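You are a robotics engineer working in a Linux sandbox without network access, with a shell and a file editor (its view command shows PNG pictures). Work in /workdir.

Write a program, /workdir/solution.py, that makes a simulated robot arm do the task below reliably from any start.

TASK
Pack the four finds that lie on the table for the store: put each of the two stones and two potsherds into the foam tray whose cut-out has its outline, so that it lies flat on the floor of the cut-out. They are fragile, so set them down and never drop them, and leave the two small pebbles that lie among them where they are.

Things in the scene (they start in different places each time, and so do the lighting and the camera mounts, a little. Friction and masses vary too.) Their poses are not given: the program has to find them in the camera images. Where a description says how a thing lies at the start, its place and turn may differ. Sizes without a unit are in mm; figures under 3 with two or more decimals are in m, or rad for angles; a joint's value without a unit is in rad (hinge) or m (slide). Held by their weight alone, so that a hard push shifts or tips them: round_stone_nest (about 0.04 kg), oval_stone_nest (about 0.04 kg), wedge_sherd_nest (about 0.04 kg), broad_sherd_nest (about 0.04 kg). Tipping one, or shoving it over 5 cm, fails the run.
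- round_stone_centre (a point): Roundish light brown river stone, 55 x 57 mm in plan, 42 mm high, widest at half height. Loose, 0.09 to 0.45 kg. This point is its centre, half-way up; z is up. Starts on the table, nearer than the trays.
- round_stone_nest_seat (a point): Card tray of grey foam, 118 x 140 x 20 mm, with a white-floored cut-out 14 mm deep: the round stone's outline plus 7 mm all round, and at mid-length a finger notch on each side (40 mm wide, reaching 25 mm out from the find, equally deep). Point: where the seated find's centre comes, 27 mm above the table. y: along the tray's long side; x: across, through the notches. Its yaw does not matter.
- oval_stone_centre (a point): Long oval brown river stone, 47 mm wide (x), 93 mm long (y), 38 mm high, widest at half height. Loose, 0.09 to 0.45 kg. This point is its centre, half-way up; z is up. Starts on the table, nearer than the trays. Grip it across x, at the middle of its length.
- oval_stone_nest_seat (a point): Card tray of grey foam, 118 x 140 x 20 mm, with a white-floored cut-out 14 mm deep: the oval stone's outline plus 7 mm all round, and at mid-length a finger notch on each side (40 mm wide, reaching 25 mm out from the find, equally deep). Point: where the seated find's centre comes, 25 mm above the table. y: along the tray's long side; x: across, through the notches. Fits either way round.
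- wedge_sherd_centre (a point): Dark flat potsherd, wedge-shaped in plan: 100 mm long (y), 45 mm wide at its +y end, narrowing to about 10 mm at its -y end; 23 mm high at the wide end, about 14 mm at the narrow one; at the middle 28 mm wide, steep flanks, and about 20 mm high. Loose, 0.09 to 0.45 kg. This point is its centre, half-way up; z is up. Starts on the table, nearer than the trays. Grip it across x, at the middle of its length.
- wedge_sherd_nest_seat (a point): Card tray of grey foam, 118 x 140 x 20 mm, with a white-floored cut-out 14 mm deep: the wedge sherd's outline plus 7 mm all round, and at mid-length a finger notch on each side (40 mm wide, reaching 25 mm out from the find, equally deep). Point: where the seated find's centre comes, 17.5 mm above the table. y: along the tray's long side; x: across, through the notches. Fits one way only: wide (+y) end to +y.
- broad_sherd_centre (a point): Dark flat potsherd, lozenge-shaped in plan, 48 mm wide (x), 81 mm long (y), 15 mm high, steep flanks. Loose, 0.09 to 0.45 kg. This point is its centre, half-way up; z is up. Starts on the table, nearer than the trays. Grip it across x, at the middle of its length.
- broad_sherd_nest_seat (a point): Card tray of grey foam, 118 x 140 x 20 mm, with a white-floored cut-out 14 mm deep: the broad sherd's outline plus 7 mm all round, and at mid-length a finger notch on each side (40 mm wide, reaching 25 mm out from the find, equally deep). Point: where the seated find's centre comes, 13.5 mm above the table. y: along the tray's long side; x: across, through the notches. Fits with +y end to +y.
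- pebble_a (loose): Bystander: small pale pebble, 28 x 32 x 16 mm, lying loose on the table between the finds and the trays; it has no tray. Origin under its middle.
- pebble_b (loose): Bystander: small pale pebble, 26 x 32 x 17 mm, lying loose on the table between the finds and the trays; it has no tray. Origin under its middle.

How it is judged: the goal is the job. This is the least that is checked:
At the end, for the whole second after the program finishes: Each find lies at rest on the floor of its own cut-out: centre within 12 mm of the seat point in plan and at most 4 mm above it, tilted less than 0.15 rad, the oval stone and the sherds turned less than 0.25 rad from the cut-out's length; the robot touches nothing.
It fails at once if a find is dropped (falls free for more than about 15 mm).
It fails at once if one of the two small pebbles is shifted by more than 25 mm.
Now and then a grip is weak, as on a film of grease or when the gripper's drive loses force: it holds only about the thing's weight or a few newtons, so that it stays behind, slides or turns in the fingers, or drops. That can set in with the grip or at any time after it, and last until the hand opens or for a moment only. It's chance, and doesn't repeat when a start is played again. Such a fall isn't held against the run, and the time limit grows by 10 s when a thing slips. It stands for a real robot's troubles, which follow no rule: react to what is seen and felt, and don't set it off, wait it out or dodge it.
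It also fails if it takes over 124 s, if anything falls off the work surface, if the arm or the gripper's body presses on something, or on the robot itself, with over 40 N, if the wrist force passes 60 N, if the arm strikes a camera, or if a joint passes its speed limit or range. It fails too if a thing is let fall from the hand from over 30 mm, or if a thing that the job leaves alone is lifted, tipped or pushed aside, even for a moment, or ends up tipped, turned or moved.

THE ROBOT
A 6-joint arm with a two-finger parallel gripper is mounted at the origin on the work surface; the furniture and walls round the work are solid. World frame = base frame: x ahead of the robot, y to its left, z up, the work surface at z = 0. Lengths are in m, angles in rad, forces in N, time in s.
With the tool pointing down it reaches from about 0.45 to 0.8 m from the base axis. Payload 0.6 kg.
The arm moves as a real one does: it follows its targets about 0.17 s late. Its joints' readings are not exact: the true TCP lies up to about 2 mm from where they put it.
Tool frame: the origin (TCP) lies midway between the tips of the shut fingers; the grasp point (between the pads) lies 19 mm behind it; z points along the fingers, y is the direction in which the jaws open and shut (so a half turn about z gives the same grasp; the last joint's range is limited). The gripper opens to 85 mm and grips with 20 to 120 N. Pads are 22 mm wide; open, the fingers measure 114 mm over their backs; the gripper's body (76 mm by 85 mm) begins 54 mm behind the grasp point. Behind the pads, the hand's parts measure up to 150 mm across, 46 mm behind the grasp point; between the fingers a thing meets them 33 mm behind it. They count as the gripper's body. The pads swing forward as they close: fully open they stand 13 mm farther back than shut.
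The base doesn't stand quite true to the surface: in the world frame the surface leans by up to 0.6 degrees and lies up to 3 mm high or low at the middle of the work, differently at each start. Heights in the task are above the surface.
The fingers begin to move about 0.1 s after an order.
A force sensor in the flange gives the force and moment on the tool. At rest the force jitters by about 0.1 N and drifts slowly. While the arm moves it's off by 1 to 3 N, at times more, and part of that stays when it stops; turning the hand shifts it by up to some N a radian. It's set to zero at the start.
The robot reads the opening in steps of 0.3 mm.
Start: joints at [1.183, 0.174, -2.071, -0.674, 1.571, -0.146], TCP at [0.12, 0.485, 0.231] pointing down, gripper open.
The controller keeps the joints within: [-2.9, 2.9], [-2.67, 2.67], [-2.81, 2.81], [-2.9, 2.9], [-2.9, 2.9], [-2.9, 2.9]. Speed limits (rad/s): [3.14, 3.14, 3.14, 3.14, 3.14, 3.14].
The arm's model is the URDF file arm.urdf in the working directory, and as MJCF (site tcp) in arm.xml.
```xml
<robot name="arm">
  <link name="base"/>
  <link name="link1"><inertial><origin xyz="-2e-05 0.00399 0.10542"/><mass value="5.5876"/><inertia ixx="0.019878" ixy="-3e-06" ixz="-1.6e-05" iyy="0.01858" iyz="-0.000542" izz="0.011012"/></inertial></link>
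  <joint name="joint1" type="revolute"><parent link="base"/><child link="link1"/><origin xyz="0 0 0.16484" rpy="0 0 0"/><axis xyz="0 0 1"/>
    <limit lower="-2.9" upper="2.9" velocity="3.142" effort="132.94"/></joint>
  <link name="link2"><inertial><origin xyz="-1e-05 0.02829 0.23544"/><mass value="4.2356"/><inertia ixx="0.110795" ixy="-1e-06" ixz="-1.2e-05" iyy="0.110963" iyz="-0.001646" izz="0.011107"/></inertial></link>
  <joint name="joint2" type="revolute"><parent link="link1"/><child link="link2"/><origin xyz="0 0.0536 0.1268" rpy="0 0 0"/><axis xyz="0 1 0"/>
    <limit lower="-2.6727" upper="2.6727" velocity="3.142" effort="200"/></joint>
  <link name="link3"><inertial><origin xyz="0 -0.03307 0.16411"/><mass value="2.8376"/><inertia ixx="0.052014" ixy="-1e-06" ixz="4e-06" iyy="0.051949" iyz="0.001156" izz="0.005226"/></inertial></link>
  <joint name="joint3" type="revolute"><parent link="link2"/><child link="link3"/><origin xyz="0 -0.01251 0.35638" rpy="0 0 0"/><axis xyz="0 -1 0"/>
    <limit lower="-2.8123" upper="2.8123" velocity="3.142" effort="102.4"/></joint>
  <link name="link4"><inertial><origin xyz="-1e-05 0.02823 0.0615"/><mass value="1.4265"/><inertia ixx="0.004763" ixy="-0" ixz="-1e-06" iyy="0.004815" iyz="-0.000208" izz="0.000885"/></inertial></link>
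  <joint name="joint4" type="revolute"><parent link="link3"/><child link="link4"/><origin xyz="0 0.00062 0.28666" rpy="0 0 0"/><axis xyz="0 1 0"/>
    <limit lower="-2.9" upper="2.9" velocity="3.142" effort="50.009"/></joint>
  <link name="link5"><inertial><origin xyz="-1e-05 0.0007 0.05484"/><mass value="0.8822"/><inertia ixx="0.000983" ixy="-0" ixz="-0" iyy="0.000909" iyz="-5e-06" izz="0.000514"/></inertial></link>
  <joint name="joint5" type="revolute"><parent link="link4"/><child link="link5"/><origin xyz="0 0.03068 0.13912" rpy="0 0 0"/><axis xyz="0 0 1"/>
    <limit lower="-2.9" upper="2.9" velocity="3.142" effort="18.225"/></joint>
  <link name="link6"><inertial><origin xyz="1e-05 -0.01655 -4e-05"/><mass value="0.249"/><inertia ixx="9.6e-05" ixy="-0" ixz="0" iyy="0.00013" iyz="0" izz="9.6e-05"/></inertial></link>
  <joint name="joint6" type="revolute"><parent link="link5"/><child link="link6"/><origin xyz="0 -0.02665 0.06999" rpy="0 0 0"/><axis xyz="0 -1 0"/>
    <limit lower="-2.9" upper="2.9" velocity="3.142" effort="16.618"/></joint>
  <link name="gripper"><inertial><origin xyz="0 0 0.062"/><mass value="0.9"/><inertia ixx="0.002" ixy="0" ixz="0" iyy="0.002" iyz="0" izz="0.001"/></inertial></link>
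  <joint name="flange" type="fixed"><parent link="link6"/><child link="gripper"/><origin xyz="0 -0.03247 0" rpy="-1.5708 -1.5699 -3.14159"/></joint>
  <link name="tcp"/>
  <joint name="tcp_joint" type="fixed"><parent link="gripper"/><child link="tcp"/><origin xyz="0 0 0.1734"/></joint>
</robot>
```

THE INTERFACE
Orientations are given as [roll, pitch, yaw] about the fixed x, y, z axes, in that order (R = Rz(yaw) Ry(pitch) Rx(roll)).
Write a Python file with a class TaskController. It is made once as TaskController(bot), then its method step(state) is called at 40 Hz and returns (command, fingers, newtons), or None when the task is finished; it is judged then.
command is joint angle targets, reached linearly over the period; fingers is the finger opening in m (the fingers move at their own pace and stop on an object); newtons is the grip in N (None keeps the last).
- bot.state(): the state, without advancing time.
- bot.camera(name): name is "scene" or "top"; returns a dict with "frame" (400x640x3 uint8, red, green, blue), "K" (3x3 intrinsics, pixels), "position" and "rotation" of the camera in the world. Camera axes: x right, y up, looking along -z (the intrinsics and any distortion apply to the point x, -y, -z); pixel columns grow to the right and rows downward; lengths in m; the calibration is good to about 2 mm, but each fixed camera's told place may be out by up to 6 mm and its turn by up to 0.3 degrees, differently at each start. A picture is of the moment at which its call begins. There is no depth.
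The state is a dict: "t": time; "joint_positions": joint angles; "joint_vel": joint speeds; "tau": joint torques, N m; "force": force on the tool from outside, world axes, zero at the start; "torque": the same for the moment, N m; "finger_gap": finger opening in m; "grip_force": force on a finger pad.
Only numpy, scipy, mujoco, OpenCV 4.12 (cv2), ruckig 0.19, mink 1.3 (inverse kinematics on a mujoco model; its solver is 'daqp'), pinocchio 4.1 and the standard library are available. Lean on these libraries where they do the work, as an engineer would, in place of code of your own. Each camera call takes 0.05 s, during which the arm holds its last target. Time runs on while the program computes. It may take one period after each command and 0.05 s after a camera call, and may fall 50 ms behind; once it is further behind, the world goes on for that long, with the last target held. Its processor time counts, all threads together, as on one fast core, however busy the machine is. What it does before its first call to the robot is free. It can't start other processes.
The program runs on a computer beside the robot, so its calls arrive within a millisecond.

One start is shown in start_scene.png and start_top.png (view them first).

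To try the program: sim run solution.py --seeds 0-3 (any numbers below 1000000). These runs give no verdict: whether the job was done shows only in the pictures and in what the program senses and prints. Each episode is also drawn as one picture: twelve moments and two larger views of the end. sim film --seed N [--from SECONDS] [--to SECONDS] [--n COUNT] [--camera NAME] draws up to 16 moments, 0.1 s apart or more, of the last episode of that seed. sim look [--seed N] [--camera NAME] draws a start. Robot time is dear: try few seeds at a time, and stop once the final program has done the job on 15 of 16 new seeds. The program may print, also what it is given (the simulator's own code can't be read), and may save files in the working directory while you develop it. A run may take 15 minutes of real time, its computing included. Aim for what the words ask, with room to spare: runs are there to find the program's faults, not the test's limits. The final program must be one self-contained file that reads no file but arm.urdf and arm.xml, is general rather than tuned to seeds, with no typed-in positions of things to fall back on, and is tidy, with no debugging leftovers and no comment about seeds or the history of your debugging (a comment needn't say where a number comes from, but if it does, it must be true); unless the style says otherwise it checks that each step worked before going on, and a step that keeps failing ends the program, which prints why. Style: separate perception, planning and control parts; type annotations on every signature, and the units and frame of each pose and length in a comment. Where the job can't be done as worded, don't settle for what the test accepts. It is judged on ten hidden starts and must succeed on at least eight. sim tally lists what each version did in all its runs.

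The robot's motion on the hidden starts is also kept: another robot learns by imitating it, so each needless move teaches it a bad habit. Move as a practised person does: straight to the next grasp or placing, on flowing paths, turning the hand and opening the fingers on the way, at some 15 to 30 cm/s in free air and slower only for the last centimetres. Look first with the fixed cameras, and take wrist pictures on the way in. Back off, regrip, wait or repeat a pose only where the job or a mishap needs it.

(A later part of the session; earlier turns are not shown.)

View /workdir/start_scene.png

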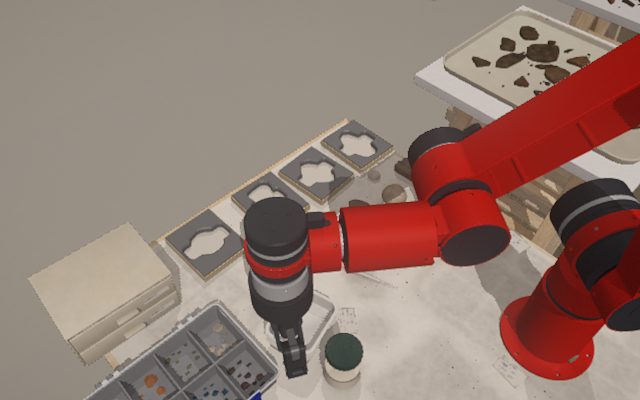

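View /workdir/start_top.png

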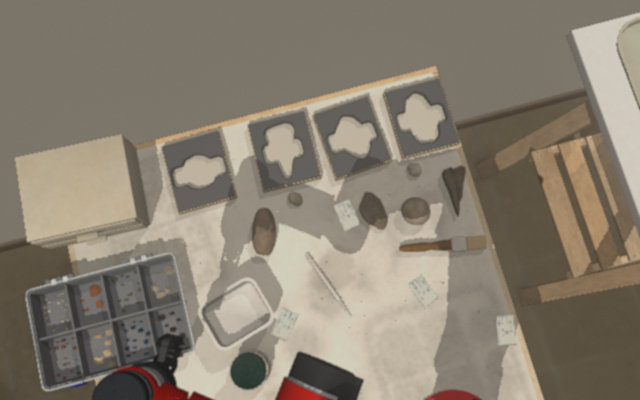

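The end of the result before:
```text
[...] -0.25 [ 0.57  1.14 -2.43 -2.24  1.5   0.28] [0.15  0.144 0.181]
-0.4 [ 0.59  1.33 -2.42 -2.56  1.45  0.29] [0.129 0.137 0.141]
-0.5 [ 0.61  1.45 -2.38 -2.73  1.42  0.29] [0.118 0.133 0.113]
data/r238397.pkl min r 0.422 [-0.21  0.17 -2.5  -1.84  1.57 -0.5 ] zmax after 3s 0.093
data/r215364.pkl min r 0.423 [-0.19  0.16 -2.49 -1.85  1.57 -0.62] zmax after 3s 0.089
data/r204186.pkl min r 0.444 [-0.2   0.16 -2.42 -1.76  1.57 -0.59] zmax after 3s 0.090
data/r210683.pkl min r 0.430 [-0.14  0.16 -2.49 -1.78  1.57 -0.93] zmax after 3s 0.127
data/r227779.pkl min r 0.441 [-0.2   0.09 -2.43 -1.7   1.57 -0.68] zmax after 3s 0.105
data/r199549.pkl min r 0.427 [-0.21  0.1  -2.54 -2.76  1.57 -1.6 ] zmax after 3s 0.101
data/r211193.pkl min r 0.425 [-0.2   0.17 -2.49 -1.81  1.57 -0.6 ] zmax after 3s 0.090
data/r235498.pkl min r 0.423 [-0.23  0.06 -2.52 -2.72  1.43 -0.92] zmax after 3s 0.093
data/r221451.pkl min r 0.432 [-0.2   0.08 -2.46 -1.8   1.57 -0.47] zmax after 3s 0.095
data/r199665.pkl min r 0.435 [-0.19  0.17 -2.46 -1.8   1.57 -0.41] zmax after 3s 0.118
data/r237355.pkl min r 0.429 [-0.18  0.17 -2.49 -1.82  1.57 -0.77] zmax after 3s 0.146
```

```bash
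cd /workdir; rm data/r199549.pkl; echo "{'w':0.5,'o':-0.4,'b':0.4}" > faults.txt; sim run inj.py --seeds 12; python show.py 199549 0 50 3 | grep -B2 -A22 ease | cut -c1-150 | head -70
```

```text
seed 12: ran (41.48 s, 0.28 s of it while the program computed)
  peaks (forces smoothed over 0.04 s; joint_speed as a share of its limit): {'wrist_N': 11.63, 'joint_speed': 0.56}
  printed:
    broad sherd: it touched down +8 mm from the floor's depth; looking.
      t 19.7 seen [('r', '0.89 b0 m296'), ('o', '0.97 b0 m318'), ('w', '0.87 b6 m7'), ('b', '0.95 b6 m1')]
    oval stone: it touched down +8 mm from the floor's depth; looking.
      t 29.1 seen [('r', '0.89 b0 m296'), ('o', '0.94 b6 m1'), ('w', '0.87 b6 m7'), ('b', '0.95 b6 m1')]
      t 40.1 seen [('r', '0.91 b6 m2'), ('o', '0.94 b6 m1'), ('w', '0.94 b6 m2'), ('b', '0.95 b6 m1')]
    All four finds lie in their cut-outs.
    ID 199549 table 1.3 cam [-2.7  2.7]
      round stone tries 1 off [-1.3  1.9] yaw 0.182 misfit 2.3 score 0.91 0.76
      oval stone tries 1 off [-0.5 -1.1] yaw 0.005 misfit 1.1 score 0.94 0.78
      wedge sherd tries 2 off [ 1.  -2.3] yaw -0.004 misfit 2.0 score 0.94 0.79
      broad sherd tries 1 off [-0.  -0.6] yaw -0.031 misfit 1.1 score 0.95 0.70
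seed 12 drawn, picture: /workdir/pics/film_34_12.png
1 run
17.400 606.0 43.6 17.3 -1.38 tz 11.9 o 0.0 g 43.8 gf 45 [1.  1.4 6.8] [-0.21 -0.05  0.04] _put/_put/feel_down
17.475 606.0 43.6 16.4 -1.38 tz 10.9 o 0.0 g 43.8 gf 45 [1.5 1.4 8.2] [-0.19 -0.05  0.04] _put/_put/feel_down
17.550 606.3 43.6 15.8 -1.38 tz 16.0 o 43.9 g 43.8 gf 45 [1.4 1.7 8.9] [-0.23  0.09  0.02] _put/_put/ease_grip
17.625 606.3 43.6 15.8 -1.38 tz 16.0 o 44.1 g 43.8 gf 45 [1.6 1.4 7.5] [-0.25 -0.12  0.05] _put/_put/ease_grip
17.700 605.9 43.6 16.4 -1.38 tz 16.0 o 44.3 g 43.8 gf 45 [1.4 0.6 5.4] [-0.17 -0.06  0.05] _put/_put/ease_grip
17.775 605.3 43.6 16.6 -1.38 tz 16.0 o 44.6 g 43.8 gf 45 [1.1 1.1 4.1] [-0.18 -0.06  0.03] _put/_put/ease_grip
17.850 604.6 43.7 16.5 -1.38 tz 16.0 o 44.8 g 44.4 gf 31 [0.8 0.9 3.3] [-0.16 -0.06  0.02] _put/_put/ease_grip
17.925 603.6 43.7 15.9 -1.38 tz 16.0 o 45.0 g 44.7 gf 26 [0.7 1.4 3.5] [-0.16 -0.04  0.02] _put/_put/ease_grip
18.000 603.3 43.7 15.8 -1.38 tz 14.9 o 45.0 g 45.0 gf 21 [1.1 1.2 3.2] [-0.14 -0.06  0.03] _put/_put/feel_down
18.075 602.9 43.8 15.5 -1.38 tz 13.9 o 45.0 g 45.0 gf 19 [0.8 1.4 3.1] [-0.18 -0.08  0.02] _put/_put/feel_down
18.150 602.9 43.8 15.5 -1.38 tz 12.8 o 45.0 g 45.0 gf 19 [0.3 1.1 3.1] [-0.16  0.07  0.02] _put/_put/feel_down
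18.225 603.2 43.8 15.2 -1.38 tz 11.8 o 45.0 g 45.0 gf 19 [-2.   1.7  8. ] [-0.25  0.53 -0.03] _put/_put/feel_down
18.300 603.8 43.7 15.1 -1.38 tz 15.1 o 53.0 g 45.0 gf 19 [-2.   2.  10.9] [-0.25  0.59 -0.04] _put/_put/finish_opening
18.425 602.4 43.8 13.7 -1.38 tz 15.1 o 53.0 g 50.9 gf 0 [-0.7  0.9  0.2] [-0.09  0.    0.01] _put/_put/finish_opening
18.500 600.9 44.0 12.4 -1.38 tz 15.6 o 53.0 g 53.0 gf 0 [-0.5  1.8 -1.3] [-0.07  0.05  0.01] _put/_put/_inspect/_inspect/_move
18.575 601.9 43.8 13.8 -1.38 tz 18.5 o 53.0 g 53.0 gf 0 [0.2 0.6 0.5] [-0.06 -0.03  0.01] _put/_put/_inspect/_inspect/_move
18.650 601.6 43.9 14.3 -1.38 tz 26.1 o 53.0 g 53.0 gf 0 [-0.   0.6 -1. ] [-0.06  0.04 -0.01] _put/_put/_inspect/_inspect/_move
18.725 601.8 43.8 17.5 -1.38 tz 38.3 o 53.0 g 53.0 gf 0 [ 0.2  1.8 -0.4] [-0.08  0.   -0.  ] _put/_put/_inspect/_inspect/_move
18.800 601.2 43.8 24.3 -1.38 tz 52.9 o 53.0 g 53.0 gf 0 [ 0.8  1.8 -1.1] [-0.08 -0.01 -0.  ] _put/_put/_inspect/_inspect/_move
18.875 598.9 43.4 35.0 -1.38 tz 67.6 o 53.0 g 53.0 gf 0 [ 0.9  1.9 -1.1] [-0.06 -0.03  0.  ] _put/_put/_inspect/_inspect/_move
18.950 593.5 41.0 48.5 -1.38 tz 79.9 o 53.0 g 53.0 gf 0 [ 2.1  2.  -0.6] [-0.08 -0.03  0.  ] _put/_put/_inspect/_inspect/_move
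19.025 584.1 37.3 62.8 -1.38 tz 87.7 o 53.0 g 53.0 gf 0 [ 1.4  1.4 -0.4] [-0.05 -0.04  0.  ] _put/_put/_inspect/_inspect/_move
19.100 570.5 31.8 75.5 -1.38 tz 90.8 o 53.0 g 53.0 gf 0 [0.1 1.4 1.4] [-0.08 -0.02 -0.  ] _put/_put/_inspect/_inspect/_move
19.175 553.7 25.4 84.5 -1.38 tz 91.3 o 53.0 g 53.0 gf 0 [0.1 1.8 0.4] [-0.07  0.01 -0.01] _put/_put/_inspect/_inspect/_move
19.250 535.2 18.4 89.6 -1.38 tz 91.3 o 53.0 g 53.0 gf 0 [0.8 1.4 0.2] [-0.09  0.02 -0.02] _put/_put/_inspect/_inspect/_move
19.325 515.9 11.3 91.5 -1.38 tz 91.3 o 53.0 g 53.0 gf 0 [0.7 2.4 0.9] [-0.08  0.04 -0.  ] _put/_put/_inspect/_inspect/_move
19.400 497.2 4.4 92.2 -1.38 tz 91.3 o 53.0 g 53.0 gf 0 [0.6 1.1 0.4] [-0.1   0.06 -0.01] _put/_put/_inspect/_inspect/_move
19.475 480.8 -1.5 92.5 -1.38 tz 91.3 o 53.0 g 53.0 gf 0 [-0.6  1.2  0.1] [-0.12  0.08  0.  ] _put/_put/_inspect/_inspect/_move
19.550 468.2 -6.0 92.7 -1.38 tz 91.3 o 53.0 g 53.0 gf 0 [-1.   0.2 -0.1] [-0.11  0.08  0.01] _put/_put/_inspect/_inspect/_move
19.625 459.6 -9.0 92.8 -1.38 tz 91.3 o 53.0 g 53.0 gf 0 [-0.4  0.6 -0.2] [-0.1   0.08  0.  ] _put/_put/_inspect/_inspect/_move
--
26.250 537.1 319.7 29.1 -1.23 tz 22.9 o 0.0 g 43.8 gf 47 [-2.3  0.2  5. ] [-0.18  0.27 -0.01] _put/_put/feel_down
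26.325 537.6 319.9 28.0 -1.23 tz 28.0 o 0.0 g 43.8 gf 47 [-3.3 -0.3  7.9] [-0.24  0.35 -0.  ] _put/_put/stop
26.400 537.8 320.1 27.6 -1.23 tz 28.0 o 44.0 g 43.8 gf 47 [-1.4  1.1  5.9] [ 0.04 -0.12  0.02] _put/_put/ease_grip
26.475 537.6 319.8 28.3 -1.23 tz 28.0 o 44.3 g 43.8 gf 46 [1.3 1.7 2.7] [ 0.1  -0.45  0.02] _put/_put/ease_grip
26.550 536.6 319.3 28.5 -1.23 tz 28.0 o 44.5 g 43.8 gf 46 [1.  1.3 2.5] [ 0.07 -0.43  0.01] _put/_put/ease_grip
26.625 535.2 318.8 27.9 -1.23 tz 28.0 o 44.7 g 44.4 gf 28 [1.1 1.4 1.8] [ 0.07 -0.34  0.02] _put/_put/ease_grip
26.700 534.5 318.5 27.5 -1.23 tz 27.3 o 44.8 g 44.7 gf 23 [0.4 1.8 1.2] [ 0.03 -0.28  0.02] _put/_put/feel_down
26.775 534.1 318.3 27.2 -1.23 tz 26.2 o 44.8 g 44.7 gf 18 [0.6 2.  0.3] [ 0.02 -0.22  0.01] _put/_put/feel_down
26.850 533.8 318.2 26.9 -1.23 tz 25.2 o 44.8 g 45.0 gf 18 [0.2 1.7 0. ] [ 0.01 -0.18  0.03] _put/_put/feel_down
26.925 533.9 318.3 26.7 -1.23 tz 24.1 o 44.8 g 45.0 gf 18 [-1.2  0.8  2.6] [-0.14  0.15  0.  ] _put/_put/feel_down
27.000 533.6 318.2 25.3 -1.23 tz 23.1 o 44.8 g 45.0 gf 18 [-1.2  1.3  1.2] [-0.12  0.15  0.01] _put/_put/feel_down
27.075 533.7 318.2 24.1 -1.23 tz 22.0 o 44.8 g 45.0 gf 18 [-1.6  1.   1. ] [-0.13  0.14  0.01] _put/_put/feel_down
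27.150 534.2 318.4 23.3 -1.23 tz 21.0 o 44.8 g 45.0 gf 18 [-1.1  0.9  1.3] [-0.13  0.12 -0.  ] _put/_put/feel_down
27.225 534.3 318.5 22.3 -1.23 tz 19.9 o 44.8 g 45.0 gf 18 [-1.1  1.4  1.2] [-0.12  0.13 -0.  ] _put/_put/feel_down
27.300 534.2 318.4 21.2 -1.23 tz 18.9 o 44.8 g 45.0 gf 18 [-0.7  0.5  1.2] [-0.1   0.13 -0.  ] _put/_put/feel_down
27.375 534.3 318.5 20.4 -1.23 tz 17.8 o 44.8 g 45.0 gf 18 [-1.7  0.7  2.7] [-0.17  0.25 -0.01] _put/_put/feel_down
27.450 534.8 318.7 20.0 -1.23 tz 16.8 o 44.8 g 45.0 gf 18 [-2.3  0.5  4.8] [-0.2  0.3 -0. ] _put/_put/feel_down
27.525 535.2 318.8 19.6 -1.23 tz 15.7 o 44.8 g 45.0 gf 18 [-2.9  0.4  7. ] [-0.19  0.44  0.01] _put/_put/feel_down
27.600 535.5 318.9 19.1 -1.23 tz 19.4 o 53.0 g 45.0 gf 18 [-3.  -0.2  8.1] [-0.18  0.5   0.03] _put/_put/finish_opening
27.725 534.6 318.3 18.3 -1.23 tz 19.4 o 53.0 g 50.6 gf 0 [-0.5  1.3 -0.2] [-0.07 -0.    0.01] _put/_put/finish_opening
27.800 533.2 317.6 17.4 -1.23 tz 19.8 o 53.0 g 53.0 gf 0 [-0.8  1.3 -0.4] [-0.08  0.02  0.  ] _put/_put/_inspect/_inspect/_move
27.875 533.6 317.8 18.3 -1.23 tz 22.7 o 53.0 g 53.0 gf 0 [ 0.1  0.8 -0.4] [-0.06  0.    0.  ] _put/_put/_inspect/_inspect/_move
27.950 533.6 317.7 19.3 -1.23 tz 30.3 o 53.0 g 53.0 gf 0 [-0.3  1.2 -0.7] [-0.07 -0.01  0.01] _put/_put/_inspect/_inspect/_move
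28.025 532.8 317.5 21.7 -1.23 tz 42.4 o 53.0 g 53.0 gf 0 [-0.2  1.1 -1.4] [-0.06  0.01  0.01] _put/_put/_inspect/_inspect/_move
28.100 532.7 317.3 28.1 -1.23 tz 56.8 o 53.0 g 53.0 gf 0 [-0.5  1.1 -1.4] [-0.08 -0.    0.01] _put/_put/_inspect/_inspect/_move
28.175 533.1 317.4 39.0 -1.23 tz 70.9 o 53.0 g 53.0 gf 0 [-0.1  1.2 -0.8] [-0.04 -0.01  0.02] _put/_put/_inspect/_inspect/_move
28.250 533.2 316.1 52.3 -1.23 tz 82.2 o 53.0 g 53.0 gf 0 [ 0.3  1.3 -0.4] [-0.06 -0.01  0.01] _put/_put/_inspect/_inspect/_move
28.325 532.3 311.7 66.0 -1.23 tz 88.8 o 53.0 g 53.0 gf 0 [ 0.5  1.1 -0.1] [-0.02 -0.01 -0.  ] _put/_put/_inspect/_inspect/_move
```

```bash
cd /workdir; sed -n '1,125p' solution.py; awk 'length>120{print FILENAME": "FNR" long"}' solution.py; wc -l solution.py
```

```bash
cd /workdir; sed -n '/^class Job/,/^def pad_setback/p;/^class Mishap/,/^class TaskController/p' solution.py
```

```bash
cd /workdir; rm data/r*.pkl; sim run dev.py --seeds 115,105,104,200-204 | grep -v drawn
```

```text
"""Pack two stones and two potsherds into their foam trays.

The fixed top camera finds the things by their outlines and is registered against the arm's own
wrist cap; heights come from touch. Parts: things, kinematics, perception, planning, control, task.

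Units are m, rad, s and N unless a comment says mm or pixels. Frames:
  world  the robot's base frame, z up.
  seen   the world as the top camera's told pose puts it (off by up to about 1 cm).
  own    a find's or a tray's frame: origin at its centre, x across, y along its length.
A plan pose is (x, y, direction of the own x axis). A hand pose is (x, y, z of the TCP, direction
in which the jaws open) in the world frame, with the tool pointing down.
"""
from __future__ import annotations

import itertools
from collections import deque
from collections.abc import Generator
from dataclasses import dataclass
from pathlib import Path
from typing import Any, TypeVar

import cv2
import mink
import mujoco
import numpy as np
import ruckig
from scipy import fft
from scipy.ndimage import gaussian_filter1d
from scipy.spatial.transform import Rotation

Array = np.ndarray
State = dict[str, Any]
Command = tuple[Array, float, float]  # joint targets (rad), finger opening (m), grip (N)
Result = TypeVar("Result")
Steps = Generator[Command, None, Result]


# ---------------------------------------------------------------------------------------- things

TRAY_SIZE = (0.118, 0.140)  # m, own x and y
TRAY_TOP = 0.020            # m above the table
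TRAY_FLOOR = 0.006          # m above the table, floor of the cut-out


@dataclass(frozen=True, eq=False)
class Kind:
    """The shape of a loose thing."""
    name: str
    height: float     # m
    flat: bool        # steep flanks and a low top, rather than widest at half height
    symmetry: float   # rad, the smallest turn after which it fits its cut-out again; 0 for any
    outline: Array    # m, own frame, anticlockwise polygon
    cutout: Array | None = None  # likewise: the wall of the hole in its tray, with the notches

    @property
    def radius(self) -> float:
        """Farthest reach from the centre in plan, m."""
        return float(np.linalg.norm(self.outline, axis=1).max())

    def span(self, band: float) -> tuple[float, float]:
        """Least and greatest own x (m) within a band of this width (m) round mid-length."""
        points = resample(self.outline, 0.0005)[0]
        across = points[np.abs(points[:, 1]) <= band / 2, 0]
        return float(across.min()), float(across.max())


def polygon(*millimetres: float) -> Array:
    """Corners in m from a run of x, y values in mm."""
    return np.reshape(millimetres, (-1, 2)) / 1000


def ellipse(width: float, length: float) -> Array:
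    """A polygon (m, own frame) for an ellipse of this width and length (m)."""
    angles = np.linspace(0, 2 * np.pi, 36, endpoint=False)
    return np.c_[width * np.cos(angles), length * np.sin(angles)] / 2


# Outlines and cut-outs are traced from averaged top-camera pictures.
FINDS = (
    Kind("round stone", height=0.042, flat=False, symmetry=0.0, outline=ellipse(0.0555, 0.0555), cutout=polygon(
        -50.4, 13.1, -51.3, 6.6, -51.2, -9.6, -50.2, -14.3, -48.3, -17.2, -42.4, -20,
        -27.5, -20.8, -17.6, -29.5, -7.3, -34.3, 9.3, -34, 14.5, -32.9, 22.2, -28.9, 28.8, -21,
        45.2, -19.4, 49.2, -16.6, 51.2, -12.7, 51.7, 9.2, 50.8, 13.4, 48.8, 16.6, 43.3, 19.5,
        27.7, 20.2, 14.7, 30.6, 4.7, 34.2, -1.6, 34.7, -16.8, 30.7, -20.7, 28.2, -26.8, 20.5,
        -43.8, 19.4, -48.1, 17)),
    Kind("oval stone", height=0.038, flat=False, symmetry=np.pi, outline=polygon(
        -1.4, 45.4, -5.9, 44.4, -10.1, 41.8, -14.1, 37.1, -19.5, 22.3, -22.6, 6.4, -23.2, -1.6,
        -22.6, -15, -19.2, -31.1, -14.7, -40.3, -7.3, -44.6, 6.2, -45.7, 10.5, -44.9,
        13.6, -42.5, 19.6, -30.5, 23.3, -8.7, 23.2, 4.4, 17.7, 25.8, 12.6, 36.8, 6.2, 43.8), cutout=polygon(
        1.5, 53, -3.4, 51.7, -17.9, 43.3, -27.4, 20.8, -40.4, 19.4, -45.7, 15.9, -47.4, 10.8,
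        -47.4, -9.6, -46.1, -14.4, -42.5, -18.3, -38.6, -19.9, -29.1, -21.1, -22.2, -41.2,
        -15.6, -48.9, -11, -51, 8.3, -53.7, 14.4, -51.9, 21.3, -45.6, 24, -39.7, 28.8, -21.6,
        31.5, -20.4, 41.6, -19.6, 45.7, -16.4, 47.5, -10.2, 47.3, 9.3, 45.9, 14.7, 41.9, 18.5,
        38.5, 19.7, 28.9, 19.9, 26.2, 20.8, 16.8, 43.8, 7.1, 51.6)),
    Kind("wedge sherd", height=0.023, flat=True, symmetry=2 * np.pi, outline=polygon(
        14.5, 48.2, 11.1, 47.8, 1.7, 44.5, -7.7, 46.6, -17.1, 44.3, -20.3, 42.4, -22, 38.9,
        -21.3, 26.2, -13.7, -2.2, -10.9, -20, -6.5, -41.4, -4, -47, -2.8, -45.5, -0.7, -38.8,
        1.6, -23.3, 8, -12.1, 12.9, 8.9, 18.4, 24.8, 21.8, 40.5, 18.3, 46.3), cutout=polygon(
        15.4, 55.9, -6.1, 54.7, -20.3, 51.4, -23.6, 49.7, -27.4, 45, -29.1, 40.3, -27.7, 21,
        -36.6, 17.4, -38.8, 14.5, -40.1, 10.3, -40.6, -8.8, -39, -14.9, -36.7, -17.8,
        -33.9, -19.4, -20.8, -20.2, -19, -21.3, -10.9, -51.4, -8.9, -54.9, -5.9, -56.4,
        -1.3, -55.9, 2.1, -52.6, 13.4, -21.3, 16.1, -20.1, 25, -20.2, 30.6, -19.1, 34.4, -16.3,
        36.2, -11.7, 36.7, 6.1, 35.8, 12.7, 32.8, 17.3, 26.1, 20, 25, 21.5, 28.9, 38.2,
        28.8, 44.6, 23, 52.3)),
    Kind("broad sherd", height=0.015, flat=True, symmetry=2 * np.pi, outline=polygon(
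        -0.4, 38.9, -3.5, 36.9, -20, 18.4, -23.1, 11.7, -22.8, 1.8, -20.5, -9.3, -15.7, -18.5,
        0, -35.4, 4.9, -38.2, 8.3, -38.9, 12.6, -36.6, 19.1, -29.2, 21.8, -23, 22.9, -7.8,
        21.6, 12, 19.9, 19.2, 11.1, 33.4, 5.8, 37.2), cutout=polygon(
        -2.3, 46.8, -8.2, 43, -22.9, 27.2, -27.7, 20.7, -40, 19.3, -44.9, 16.1, -47.1, 9.5,
        -46.9, -11.5, -45, -16.3, -41.2, -19.4, -23.5, -21, -4.5, -41.2, 3.9, -46.4, 9, -47.3,
        12.7, -46, 16.9, -43, 22.6, -36.7, 27.6, -28.6, 30.5, -20.8, 41, -19.7, 46.1, -16,
        47.8, -9.8, 47.8, 10.3, 46.4, 14.8, 42.8, 18.4, 38.8, 19.7, 30, 20, 27.7, 21.3,
        17.8, 37.3, 15, 40.2, 4.9, 45.4)),
)
PEBBLE = Kind("pebble", height=0.017, flat=False, symmetry=np.pi, outline=ellipse(0.027, 0.031))


def rotate(points: Array, angle: float) -> Array:
    """Plan points or directions turned anticlockwise by an angle (rad)."""
    c, s = np.cos(angle), np.sin(angle)
    return np.asarray(points) @ np.array([[c, s], [-s, c]])


def place(points: Array, pose: Array) -> Array:
    """Own-frame plan points (m) in the frame that a plan pose is given in."""
1128 solution.py
```

```text
class Job:
    """A find, its tray, and how far the two have got."""

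    def __init__(self, kind: Kind) -> None:
        self.kind = kind
        self.find_pattern, self.tray_pattern = Pattern.of_thing(kind), Pattern.of_tray(kind.cutout)
        self.find: Match | None = None
        self.tray: Match | None = None
        self.laid = False       # it has been let go in its tray
        self.felt = False       # it was felt to touch down at the depth of the floor
        self.confirmed = False  # it has been seen to lie there
        self.tries = 0

    def judge(self, find: Match | None) -> None:
        """Take in a fresh sighting of the find, or its absence."""
        self.find = find
        allowed = MAX_MISFIT if self.felt or self.confirmed else MAX_MISFIT_UNFELT
        self.laid = self.confirmed = find is not None and self.misfit(find.pose) < allowed
        self.felt &= self.laid

    def misfit(self, pose: Array) -> float:
        """How far (m) the find at a plan pose (seen frame) is from its seat, at its worst point."""
        turn = wrap(pose[2] - self.tray.pose[2], self.kind.symmetry) if self.kind.symmetry else 0.0
        shift = rotate(pose[:2] - self.tray.pose[:2], -self.tray.pose[2])
        points, normals = self.find_pattern.edges.points, self.find_pattern.edges.normals
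        return float(np.sum((rotate(points, turn) + shift - points) * normals, axis=1).max())


class Scene:
    """What is known about the finds, the trays and the pebbles (seen frame)."""

    def __init__(self) -> None:
        self.jobs = [Job(kind) for kind in FINDS]
        self.pebbles: list[Match] = []
        self._pebble_pattern = Pattern.of_thing(PEBBLE)

    def survey(self, view: View) -> None:
        """Locate everything in sight; what the arm covers keeps its place, a missing find gets None."""
        self._locate_trays(view)
        if all(job.tray for job in self.jobs):
            self._locate_finds(view)
            self._locate_pebbles(view)

    def confirm(self, view: View) -> None:
        """Check the laid finds that are in sight, and take back any that is not in its seat."""
        for job in self.jobs:
            if job.laid and not job.confirmed and not view.hidden(place(job.kind.outline, job.tray.pose)).any():
                tray = job.tray_pattern.fit(view, job.tray.pose)
                job.tray = tray if tray.score > MIN_SCORE else job.tray
                find = self._fit_find(view, job, job.find.pose)
                job.judge(find if find.score > MIN_SCORE else None)

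    def extent(self) -> Array:
        """The convex polygon (m, seen frame) round the trays and the finds."""
        shapes = [place(box(*TRAY_SIZE), job.tray.pose) for job in self.jobs]
        shapes += [place(job.kind.outline, job.find.pose) for job in self.jobs]
        return cv2.convexHull(np.vstack(shapes).astype(np.float32))[:, 0]

    def _locate_trays(self, view: View) -> None:
        options = {}
        for job in self.jobs:
            if job.tray is None:
                poses = job.tray_pattern.candidates(view, 4)
            else:
                poses = [job.tray.pose + [x, y, 0] for x, y in np.vstack([[0, 0], box(0.022, 0.022)])]
            options[job] = [job.tray_pattern.fit(view, pose) for pose in poses]
        for job, match in self._assign(options, 0.09).items():
            job.tray = match

    def _locate_finds(self, view: View) -> None:
        options = {}
        for job in self.jobs:
            if job.find and view.hidden(place(job.kind.outline, job.find.pose)).any():
                options[job] = [job.find]
                continue
            poses = job.find_pattern.candidates(view, 5) + ([job.find.pose] if job.find else [])
            options[job] = [self._fit_find(view, job, pose) for pose in poses]
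        found = self._assign(options, 0.03)
        for job in self.jobs:
            if job not in found or found[job] is not job.find:
                job.judge(found.get(job))

    def _fit_find(self, view: View, job: Job, pose: Array) -> Match:
        """Fit a find near a rough plan pose (seen frame), resting on whatever lies under it there."""
        match = job.find_pattern.fit(view, pose)
        base = self._support(job.kind, match.pose) if match.score > 0.7 * MIN_SCORE else 0.0
        if base:
            match = job.find_pattern.fit(view, match.pose, base)
        inside = place(0.6 * job.find_pattern.edges.points, match.pose)
        colours = view.sample(np.c_[inside, np.full(len(inside), base + job.kind.height)][None])
        doubt = np.interp(np.quantile(brownness(colours), 0.2), BROWNNESS, (0.15, 0.0))
        return Match(match.pose, match.score - doubt, base)

    def _support(self, kind: Kind, pose: Array) -> float:
        """The height (m above the table) of a find's underside at its centre, at a plan pose (seen frame)."""
        underside = place(0.85 * resample(kind.outline, 0.008)[0], pose)
        levels = np.zeros(len(underside))
        for job in self.jobs:
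            over = depth_inside(place(box(*TRAY_SIZE), job.tray.pose), underside) > 0
            if over.any():
                sunk = depth_inside(place(job.kind.cutout, job.tray.pose), underside) > 0
                levels[over] = np.where(sunk, TRAY_FLOOR, TRAY_TOP)[over]
        highest = cv2.convexHull(underside[levels == levels.max()].astype(np.float32))[:, 0]
        balanced = len(highest) > 2 and depth_inside(highest, [pose[:2]])[0] > 0
        return float(levels.max() if balanced else (levels.max() + levels.min()) / 2)

    def _locate_pebbles(self, view: View) -> None:
        taken = [place(box(*TRAY_SIZE), job.tray.pose) for job in self.jobs]
        taken += [place(job.kind.outline, job.find.pose) for job in self.jobs if job.find]
        poses = [pose for pose in self._pebble_pattern.candidates(view, 30)[::2]
                 if all(depth_inside(shape, [pose[:2]])[0] < -0.005 for shape in taken)
                 and min(np.linalg.norm(pose[:2] - job.tray.pose[:2]) for job in self.jobs) < 0.2]
        matches = [self._pebble_pattern.fit(view, pose) for pose in poses]
        matches += [old for old in self.pebbles if view.hidden(place(PEBBLE.outline, old.pose)).any()]
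        self.pebbles = sorted((m for m in matches if m.score > MIN_PEBBLE_SCORE), key=lambda m: -m.score)[:2]

    @staticmethod
    def _assign(options: dict[Job, list[Match]], apart: float) -> dict[Job, Match]:
        """Give each job its best match, best first, with no two closer than apart (m)."""
        chosen: dict[Job, Match] = {}
        pairs = [(job, match) for job, matches in options.items() for match in matches]
        for job, match in sorted(pairs, key=lambda pair: -pair[1].score):
            free = all(np.linalg.norm(match.pose[:2] - other.pose[:2]) > apart for other in chosen.values())
            if job not in chosen and free and match.score > MIN_SCORE:
                chosen[job] = match
        return chosen


# -------------------------------------------------------------------------------------- planning

PAD_WIDTH = 0.022         # m
FINGER_THICKNESS = 0.0145  # m
FULL_OPENING = 0.085      # m
HAND_RADIUS = 0.055       # m in plan, round the fingers and a find between them
HEADROOM = 0.010          # m kept above whatever is passed over
CLUTTER_HEIGHT = 0.12     # m, allowance for the unsurveyed things round the work
WRIST_RANGE = 2.6         # rad, used of the last joint's range
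TRAVEL_LIMITS = (0.28, 0.9, 6.0)  # m/s, m/s^2, m/s^3
LIFT_LIMITS = (0.20, 0.9, 6.0)
LOWER_LIMITS = (0.18, 0.6, 5.0)
TURN_LEVER = 0.2          # m of travel that take as long as 1 rad of turning


def pad_setback(opening: float) -> float:
class Mishap(Exception):
    """A step went wrong in a way that a fresh look and another try may mend."""


class Failure(Exception):
    """The job cannot be finished."""


class Arm:
    """Streams hand poses and finger orders to the robot and watches what it feels."""

    def __init__(self, state: State, kinematics: Kinematics) -> None:
        self._kinematics = kinematics
        self.joints = np.array(state["joint_positions"])  # rad, the last targets
        self.target = kinematics.hand_pose(self.joints)   # the hand pose last ordered
        self.opening = FULL_OPENING                       # m, last ordered
        self.held: float | None = None                    # m, the opening on the find in hand
        self.secure_at = self.target[:2]                  # m, world: where the grip last felt unchanged
        self.slipped = False                              # the find in hand may have moved
        self.untouched = 0.0                              # N, the upward force before the last touch
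        self._upward: deque[float] = deque(maxlen=20)     # N, recent upward forces on the tool
        self.sense(state)

    def sense(self, state: State) -> None:
        """Take in the newest readings."""
        self.pose = self._kinematics.hand_pose(np.asarray(state["joint_positions"]))  # measured
        self.gap = float(state["finger_gap"])      # m
        self.squeeze = float(state["grip_force"])  # N
        self._upward.append(float(state["force"][2]))

    def push(self, baseline: float | None = None) -> float:
        """The upward force (N) above a baseline, by default that of a moment ago."""
        return float(np.mean(list(self._upward)[-2:]) - (self._baseline() if baseline is None else baseline))

    def _baseline(self) -> float:
        return float(np.median(list(self._upward)[:14]))

    def tick(self, target: Array | None = None) -> Steps[None]:
        """One control period towards a hand pose, or at rest."""
        if target is not None:
            self.target = target.copy()
            self.joints = self._kinematics.solve(target, self.joints)
        yield self.joints, self.opening, FIRM_GRIP
        if self.held is not None:
            if self.gap < EMPTY_GAP:
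                raise Mishap("it slipped out of the fingers")
            steady = abs(self.gap - self.held) < SLIP_GAP
            self.slipped |= not steady or self.squeeze < FIRM_GRIP / 3
            self.secure_at = self.pose[:2] if steady else self.secure_at

    def settle(self, tolerance: float) -> Steps[None]:
        """Let the arm come within a distance (m) of its target."""
        for _ in range(20):
            if np.linalg.norm((self.pose - self.target)[:3]) < tolerance:
                return
            yield from self.tick()

    def stop(self, rise: float = 0.0) -> Steps[None]:
        """Stop sinking at once, and stand a distance (m) above the present height."""
        yield from self.tick(np.r_[self.target[:2], self.pose[2] + rise, self.target[3]])

    def feel_down(self, surface: float, lowest: float, insist: float, baseline: float | None = None) -> Steps[bool]:
        """Sink until something is touched (True) or the TCP is at the world z lowest (m).

        The touch is expected at or below the world z surface (m). Above that, it takes the force
        insist (N) to stop the hand. baseline is the untouched upward force (N), if it is known.
        """
        spot = self.target[:2].copy()
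        while self.pose[2] > lowest + 0.001:
            if baseline is None and self.push() > TOUCH_FORCE:
                baseline = self.untouched = self._baseline()
            force = 0.0 if baseline is None else self.push(baseline)
            if force > (insist if self.pose[2] > surface else TOUCH_FORCE):
                return True
            if self.target[2] < self.pose[2] - 0.02:
                return True
            speed = np.interp(self.target[2], (surface - 0.001, surface + 0.003), (TOUCH_SPEED, ENTRY_SPEED))
            height = self.target[2] - (TOUCH_SPEED if force > 1.0 else speed) * PERIOD
            # Friction leaves the arm a little short of its target, so aim past it by as much.
            lead = np.clip(0.8 * (spot - self.pose[:2]), -0.002, 0.002)
            yield from self.tick(np.r_[spot + lead, max(height, lowest - 0.002), self.target[3]])
        return False

    def ease_grip(self) -> Steps[None]:
        """Back the fingers off until a find that rests on something can swivel between them."""
        self.opening = self.gap
        for _ in range(30):
            if self.squeeze < LIGHT_GRIP:
                return
            self.opening += 0.003 * PERIOD
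            yield from self.tick()

    def begin_closing(self) -> Steps[None]:
        """Order the fingers shut."""
        self.opening = 0.0
        yield from self.tick()

    def finish_closing(self, width: float) -> Steps[bool]:
        """Wait for the fingers to stop on a find of about this width (m); False if the grip is weak."""
        gaps: deque[float] = deque(maxlen=8)
        for _ in range(40):
            yield from self.tick()
            gaps.append(self.gap)
            if self.gap < width / 2:
                raise Mishap("the fingers closed on nothing")
            firm = self.squeeze > FIRM_GRIP / 2
            window = 4 if firm else 8
            if len(gaps) >= window and np.ptp(list(gaps)[-window:]) < 0.0004:
                break
        if abs(self.gap - width) > 0.012:
            raise Mishap(f"the fingers stopped at {self.gap * 1000:.0f} mm, not {width * 1000:.0f} mm")
        if firm:
            self.held, self.slipped = self.gap, False
        return firm

    def begin_opening(self, opening: float) -> Steps[None]:
        """Order the fingers to let go, up to an opening (m)."""
        self.held, self.opening = None, min(opening, FULL_OPENING)
        yield from self.tick()

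    def finish_opening(self) -> Steps[None]:
        """Wait for the fingers to reach their opening, or to stop against something beside them."""
        for _ in range(40):
            if self.gap > self.opening - 0.002:
                return
            yield from self.tick()
        if self.squeeze > LIGHT_GRIP / 2:
            raise Failure("the fingers do not let go")


# ------------------------------------------------------------------------------------------ task

MAX_TRIES = 5             # per find
RELEASE_MARGIN = 0.004    # m, by which each finger opens inside its notch
STONE_TIP_HEIGHT = 0.008  # m above its support, the fingertips on a stone
SHERD_TIP_HEIGHT = 0.002  # m, likewise on a sherd
TABLE_DOUBT = 0.008       # m, how far the table may lie from where it is expected
FLOOR_DOUBT = 0.005       # m, likewise a cut-out's floor, reckoned from where the find was lifted
SLIP_HEADROOM = 0.03      # m, kept in addition under a find that may be dangling
SEATING_FORCE = 9.0       # N, the most with which a find that touches early is pressed down
LOOKOUT_HEIGHT = 0.09     # m above the table


class TaskController:
```

```text
seed 115: ran (24.85 s, 0.35 s of it while the program computed)
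  peaks (forces smoothed over 0.04 s; joint_speed as a share of its limit): {'wrist_N': 12.48, 'joint_speed': 0.32}
  printed:
    All four finds lie in their cut-outs.
    ID 216005 table -0.7 cam [-2.9 -1.3]
      round stone tries 1 off [-0.1 -2.6] yaw -0.063 misfit 2.6 score 0.74 0.75
      oval stone tries 1 off [ 0.8 -1.4] yaw 0.014 misfit 1.8 score 0.96 0.83
      wedge sherd tries 1 off [ 1.7 -0.6] yaw -0.000 misfit 1.8 score 0.93 0.80
      broad sherd tries 1 off [ 1.  -0.1] yaw -0.007 misfit 1.1 score 0.96 0.88
seed 105: ran (27.62 s, 0.33 s of it while the program computed)
  peaks (forces smoothed over 0.04 s; joint_speed as a share of its limit): {'wrist_N': 10.75, 'joint_speed': 0.32}
  printed:
    oval stone: it slipped out of the fingers; looking again.
    All four finds lie in their cut-outs.
    ID 220651 table 2.6 cam [5.1 8.5]
      round stone tries 1 off [ 0.2 -2.2] yaw 1.360 misfit 2.2 score 0.78 0.78
      oval stone tries 2 off [-0.1  0.9] yaw 0.018 misfit 1.1 score 0.86 0.80
      wedge sherd tries 1 off [ 0.5 -1. ] yaw -0.006 misfit 0.9 score 0.91 0.83
      broad sherd tries 1 off [-0.6  1.3] yaw -0.085 misfit 1.9 score 0.94 0.82
seed 104: ran (25.17 s, 0.3 s of it while the program computed)
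  peaks (forces smoothed over 0.04 s; joint_speed as a share of its limit): {'wrist_N': 12.79, 'joint_speed': 0.35}
  printed:
    All four finds lie in their cut-outs.
    ID 209118 table -2.0 cam [-6.6  1.3]
      round stone tries 1 off [-1.8  4.7] yaw 0.174 misfit 5.0 score 0.76 0.83
      oval stone tries 1 off [-0.7 -1.2] yaw 0.019 misfit 1.3 score 0.87 0.80
      wedge sherd tries 1 off [-0.5 -0.2] yaw -0.005 misfit 0.7 score 0.90 0.80
      broad sherd tries 1 off [-0.5  0.7] yaw -0.019 misfit 0.7 score 0.95 0.86
seed 200: ran (24.36 s, 0.31 s of it while the program computed)
  peaks (forces smoothed over 0.04 s; joint_speed as a share of its limit): {'wrist_N': 11.8, 'joint_speed': 0.32}
  printed:
    All four finds lie in their cut-outs.
    ID 210827 table 0.6 cam [-2.7 -4.8]
      round stone tries 1 off [-0.5  1.3] yaw 0.115 misfit 1.4 score 0.94 0.81
      oval stone tries 1 off [-0.3 -1.6] yaw -0.009 misfit 1.7 score 0.96 0.74
      wedge sherd tries 1 off [1.4 0.2] yaw -0.009 misfit 1.7 score 0.93 0.80
      broad sherd tries 1 off [0.5 0.2] yaw 0.007 misfit 0.6 score 0.95 0.78
seed 201: ran (23.23 s, 0.26 s of it while the program computed)
  peaks (forces smoothed over 0.04 s; joint_speed as a share of its limit): {'wrist_N': 11.63, 'joint_speed': 0.34}
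  printed:
    All four finds lie in their cut-outs.
    ID 189348 table -3.5 cam [0.2 2.9]
      round stone tries 1 off [-1.8 -1.3] yaw -0.117 misfit 2.3 score 0.74 0.79
      oval stone tries 1 off [-1.  -2.3] yaw -0.005 misfit 2.6 score 0.97 0.83
      wedge sherd tries 1 off [-0.6  0.7] yaw 0.007 misfit 1.1 score 0.89 0.80
      broad sherd tries 1 off [-0.4  2.5] yaw -0.100 misfit 3.2 score 0.92 0.79
seed 202: ran (23.86 s, 0.26 s of it while the program computed)
  peaks (forces smoothed over 0.04 s; joint_speed as a share of its limit): {'wrist_N': 13.34, 'joint_speed': 0.3}
  printed:
    All four finds lie in their cut-outs.
    ID 232048 table -2.1 cam [ 4.5 -2.2]
      round stone tries 1 off [1.5 2.8] yaw 0.002 misfit 3.2 score 0.83 0.78
      oval stone tries 1 off [-0.8 -1.4] yaw -0.011 misfit 1.7 score 0.96 0.75
      wedge sherd tries 1 off [-0.8  1. ] yaw 0.009 misfit 1.5 score 0.92 0.77
      broad sherd tries 1 off [-0.3  0.4] yaw 0.010 misfit 0.7 score 0.96 0.81
seed 203: ran (23.76 s, 0.28 s of it while the program computed)
  peaks (forces smoothed over 0.04 s; joint_speed as a share of its limit): {'wrist_N': 11.27, 'joint_speed': 0.35}
  printed:
    All four finds lie in their cut-outs.
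    ID 194330 table 2.3 cam [-1.1  7.9]
      round stone tries 1 off [ 0.  -2.5] yaw -0.075 misfit 2.5 score 0.85 0.77
      oval stone tries 1 off [ 0.7 -0.8] yaw -0.028 misfit 1.0 score 0.95 0.83
      wedge sherd tries 1 off [0.  0.1] yaw 0.000 misfit 0.1 score 0.91 0.86
      broad sherd tries 1 off [ 0.1 -0.5] yaw 0.019 misfit 0.7 score 0.92 0.84
seed 204: ran (24.13 s, 0.33 s of it while the program computed)
  peaks (forces smoothed over 0.04 s; joint_speed as a share of its limit): {'wrist_N': 13.79, 'joint_speed': 0.36}
  printed:
    All four finds lie in their cut-outs.
    ID 198789 table 1.3 cam [ 4.2 -3.8]
      round stone tries 1 off [-1.2  0.8] yaw -0.350 misfit 1.5 score 0.79 0.87
      oval stone tries 1 off [-0.7  0.1] yaw 0.044 misfit 1.8 score 0.89 0.85
      wedge sherd tries 1 off [0.5 0.8] yaw -0.010 misfit 1.1 score 0.89 0.76
      broad sherd tries 1 off [0.6 0.3] yaw 0.006 misfit 0.7 score 0.96 0.83
8 run
```

```bash
cd /workdir; python show.py 220651 0 50 1 | awk '{k=$NF} k!=p{print} {p=k}' | cut -c1-140 | grep -B4 -A6 -m1 inspect; python show.py 220651 0 50 2 | grep -B22 -m1 inspect | cut -c1-140
cat > rs.py <<'E'
import sys,glob;sys.argv=['','solution']
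from tp import *;from learn import crop
ims=[];im2=[]
for f in sorted(glob.glob('data/r*.pkl')):
    d=pickle.load(open(f,'rb'));sc=S.Scene();st,c=d['shots'][0];sc.survey(S.View(c,st['joint_positions'],kin));j=sc.jobs[0]
    def cr(c,m,z,yaw):
        im=crop(c,np.r_[m.pose[:2],yaw],z,48,.4).copy();cv2.circle(im,(120,120),69,(0,255,0),1);return im
    ims.append(cr(c,j.find,.021,j.tray.pose[2]))
    for st,c in d['shots'][::-1]:
        v=S.View(c,st['joint_positions'],kin)
        if not v.hidden(S.place(j.kind.outline,j.tray.pose)).any(): break
    m=sc._fit_find(v,j,j.tray.pose);im2.append(cr(c,m,.027,j.tray.pose[2]));print(f,j.misfit(m.pose))
cv2.imwrite('pics/a.png',np.vstack([np.hstack(ims),np.hstack(im2)])[...,::-1])
E
python rs.py; ls pics/*_105.png
```

View /workdir/pics/a.png

```text
7.592 463.8 -6.0 11.9 -1.29 tz 5.2 o 64.5 g 64.5 gf 0 [ 2.  -2.4  0.3] [ 0.03  0.04 -0.07] _reach/settle
7.742 463.2 -6.2 7.8 -1.29 tz 5.2 o 0.0 g 64.5 gf 0 [ 2.4 -2.3 -0.3] [ 0.03  0.05 -0.08] _grasp/begin_closing
7.767 463.1 -6.2 7.5 -1.29 tz 5.2 o 0.0 g 64.5 gf 0 [ 2.2 -1.9  0.2] [ 0.03  0.04 -0.07] _grasp/finish_closing
8.067 463.3 -6.6 6.7 -1.29 tz 5.2 o 0.0 g 43.8 gf 46 [ 1.6 -2.   2.3] [-0.01  0.02 -0.07] _put/_move
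8.767 463.3 27.6 56.8 -1.30 tz 75.5 o 63.8 g 2.4 gf 0 [ 1.9 -5.   0.2] [-0.02  0.06 -0.1 ] _inspect/_move
9.742 409.0 187.1 89.8 -1.30 tz 90.0 o 63.8 g 63.6 gf 0 [ 1.9 -1.8 -0. ] [ 0.1   0.09 -0.09] _inspect/settle
9.792 408.0 189.4 89.9 -1.30 tz 90.0 o 63.8 g 63.6 gf 0 [ 2.7 -2.   0. ] [ 0.08  0.09 -0.09] _reach/_move
10.725 402.2 219.5 17.3 -1.10 tz 7.4 o 48.6 g 48.5 gf 0 [ 1.4 -1.1  0.1] [ 0.02  0.03 -0.08] _reach/feel_down
11.300 402.8 220.2 -0.3 -1.10 tz 3.9 o 48.6 g 48.5 gf 4 [-0.9 -3.7  7.1] [-0.17  0.83  0.03] _reach/stop
11.325 402.8 220.2 -0.3 -1.10 tz 3.9 o 48.6 g 48.5 gf 3 [-1.7 -3.2  7.1] [-0.2   0.86  0.03] _reach/settle
11.475 403.0 220.2 1.6 -1.10 tz 3.9 o 0.0 g 48.5 gf 0 [ 1.3 -1.5  0.6] [ 0.02  0.05 -0.07] _grasp/begin_closing
7.617 463.8 -6.1 10.8 -1.29 tz 5.2 o 64.5 g 64.5 gf 0 [ 2.4 -2.7 -0.3] [ 0.04  0.03 -0.08] _reach/settle
7.667 463.5 -6.1 9.2 -1.29 tz 5.2 o 64.5 g 64.5 gf 0 [ 2.7 -2.4 -0.1] [ 0.03  0.05 -0.05] _reach/settle
7.717 463.3 -6.2 8.1 -1.29 tz 5.2 o 64.5 g 64.5 gf 0 [ 2.3 -2.6 -0.3] [ 0.03  0.07 -0.08] _reach/settle
7.767 463.1 -6.2 7.5 -1.29 tz 5.2 o 0.0 g 64.5 gf 0 [ 2.2 -1.9  0.2] [ 0.03  0.04 -0.07] _grasp/finish_closing
7.867 462.9 -6.3 6.7 -1.29 tz 5.2 o 0.0 g 62.2 gf 0 [ 2.6 -2.   0.4] [ 0.05  0.05 -0.09] _grasp/finish_closing
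7.917 462.8 -6.4 6.5 -1.29 tz 5.2 o 0.0 g 55.1 gf 0 [ 2.4 -2.6 -0.2] [ 0.04  0.03 -0.08] _grasp/finish_closing
7.967 462.7 -6.4 6.2 -1.29 tz 5.2 o 0.0 g 47.7 gf 0 [ 2.4 -2.8  0.1] [ 0.03  0.05 -0.09] _grasp/finish_closing
8.017 463.2 -6.6 6.7 -1.29 tz 5.2 o 0.0 g 43.8 gf 46 [ 1.2 -2.3  1.3] [ 0.03  0.27 -0.09] _grasp/finish_closing
8.067 463.3 -6.6 6.7 -1.29 tz 5.2 o 0.0 g 43.8 gf 46 [ 1.6 -2.   2.3] [-0.01  0.02 -0.07] _put/_move
8.117 463.3 -6.6 6.7 -1.29 tz 5.7 o 0.0 g 43.8 gf 46 [ 0.4 -1.9  5.6] [ 0.02  0.24 -0.09] _put/_move
8.167 463.3 -6.6 6.7 -1.29 tz 7.2 o 0.0 g 43.8 gf 46 [ 0.7 -1.8  6.2] [ 0.05  0.29 -0.08] _put/_move
8.217 463.2 -6.6 6.4 -1.29 tz 10.6 o 0.0 g 43.8 gf 46 [ 2.7 -2.1  3.4] [-0.01 -0.1  -0.05] _put/_move
8.267 462.8 -6.6 6.4 -1.29 tz 16.0 o 0.0 g 43.8 gf 46 [ 3.9 -1.9  1.4] [-0.03 -0.21 -0.06] _put/_move
8.317 460.8 -6.3 6.4 -1.29 tz 23.0 o 0.0 g 44.7 gf 25 [ 2.2 -2.7 -2.8] [ 0.02  0.01 -0.08] _put/_move
8.367 459.4 -6.0 8.4 -1.29 tz 30.6 o 0.0 g 44.7 gf 23 [ 1.9 -2.8 -3.7] [ 0.01  0.11 -0.07] _put/_move
8.417 459.9 -6.2 13.2 -1.29 tz 38.1 o 0.0 g 44.7 gf 13 [ 1.9 -3.3 -1.7] [-0.07  0.08 -0.07] _put/_move
8.467 460.8 -6.2 19.5 -1.29 tz 45.0 o 0.0 g 44.1 gf 7 [ 2.9 -2.7 -0.8] [-0.02  0.08 -0.08] _put/_move
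8.517 461.3 -5.1 26.2 -1.29 tz 51.0 o 0.0 g 41.7 gf 13 [ 2.1 -2.   1.9] [-0.24  0.03 -0.08] _put/_move
8.567 463.4 -2.2 34.7 -1.29 tz 56.4 o 0.0 g 34.3 gf 0 [ 2.9 -5.6  2.5] [-0.28  0.04 -0.08] _put/_move
8.617 462.8 2.3 40.2 -1.30 tz 61.9 o 0.0 g 26.6 gf 0 [ 2.7 -3.4 -0.5] [ 0.    0.07 -0.11] _put/_move
8.667 462.2 8.9 45.5 -1.30 tz 67.3 o 0.0 g 18.4 gf 0 [ 1.8 -3.9 -0.5] [-0.01  0.1  -0.09] _put/_move
8.717 462.8 17.4 51.4 -1.30 tz 72.8 o 0.0 g 10.4 gf 0 [ 0.9 -4.7 -0.2] [-0.01  0.08 -0.08] _put/_move
8.767 463.3 27.6 56.8 -1.30 tz 75.5 o 63.8 g 2.4 gf 0 [ 1.9 -5.   0.2] [-0.02  0.06 -0.1 ] _inspect/_move
data/r189348.pkl 0.001828311592873893
data/r194330.pkl 0.0023059156661620487
data/r198789.pkl 0.0025851077662429047
data/r209118.pkl 0.005278398599209763
data/r210827.pkl 0.00140826255003592
data/r216005.pkl 0.001581963298230455
data/r220651.pkl 0.0016721414166885864
data/r232048.pkl 0.002656850027763205
pics/film_42_105.png
Traceback (most recent call last):
  File "/workdir/show.py", line 5, in <module>
    if a<=st['t']<=b: print('%.3f'%st['t'],'%.1f %.1f %.1f %.2f'%(*p[:3]*1e3,p[3]),'tz %.1f o %.1f g %.1f gf %.0f'%(t[2]*1e3,o*1e3,st['finger_gap']*1e3,st['grip_force']),st['force'].round(1),st['torque'].round(2),w)
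                      ~~~~~^^^^^^^^^^^^^^^^^^^^^^^^^^^^^^^^^^^^^^^^^^^^^^^^^^^^^^^^^^^^^^^^^^^^^^^^^^^^^^^^^^^^^^^^^^^^^^^^^^^^^^^^^^^^^^^^^^^^^^^^^^^^^^^^^^^^^^^^^^^^^^^^^^^^^^^^^^^^^^^^^^^^^^^^^^^^^^^^^^^^^^^^^^^^
BrokenPipeError: [Errno 32] Broken pipe
```

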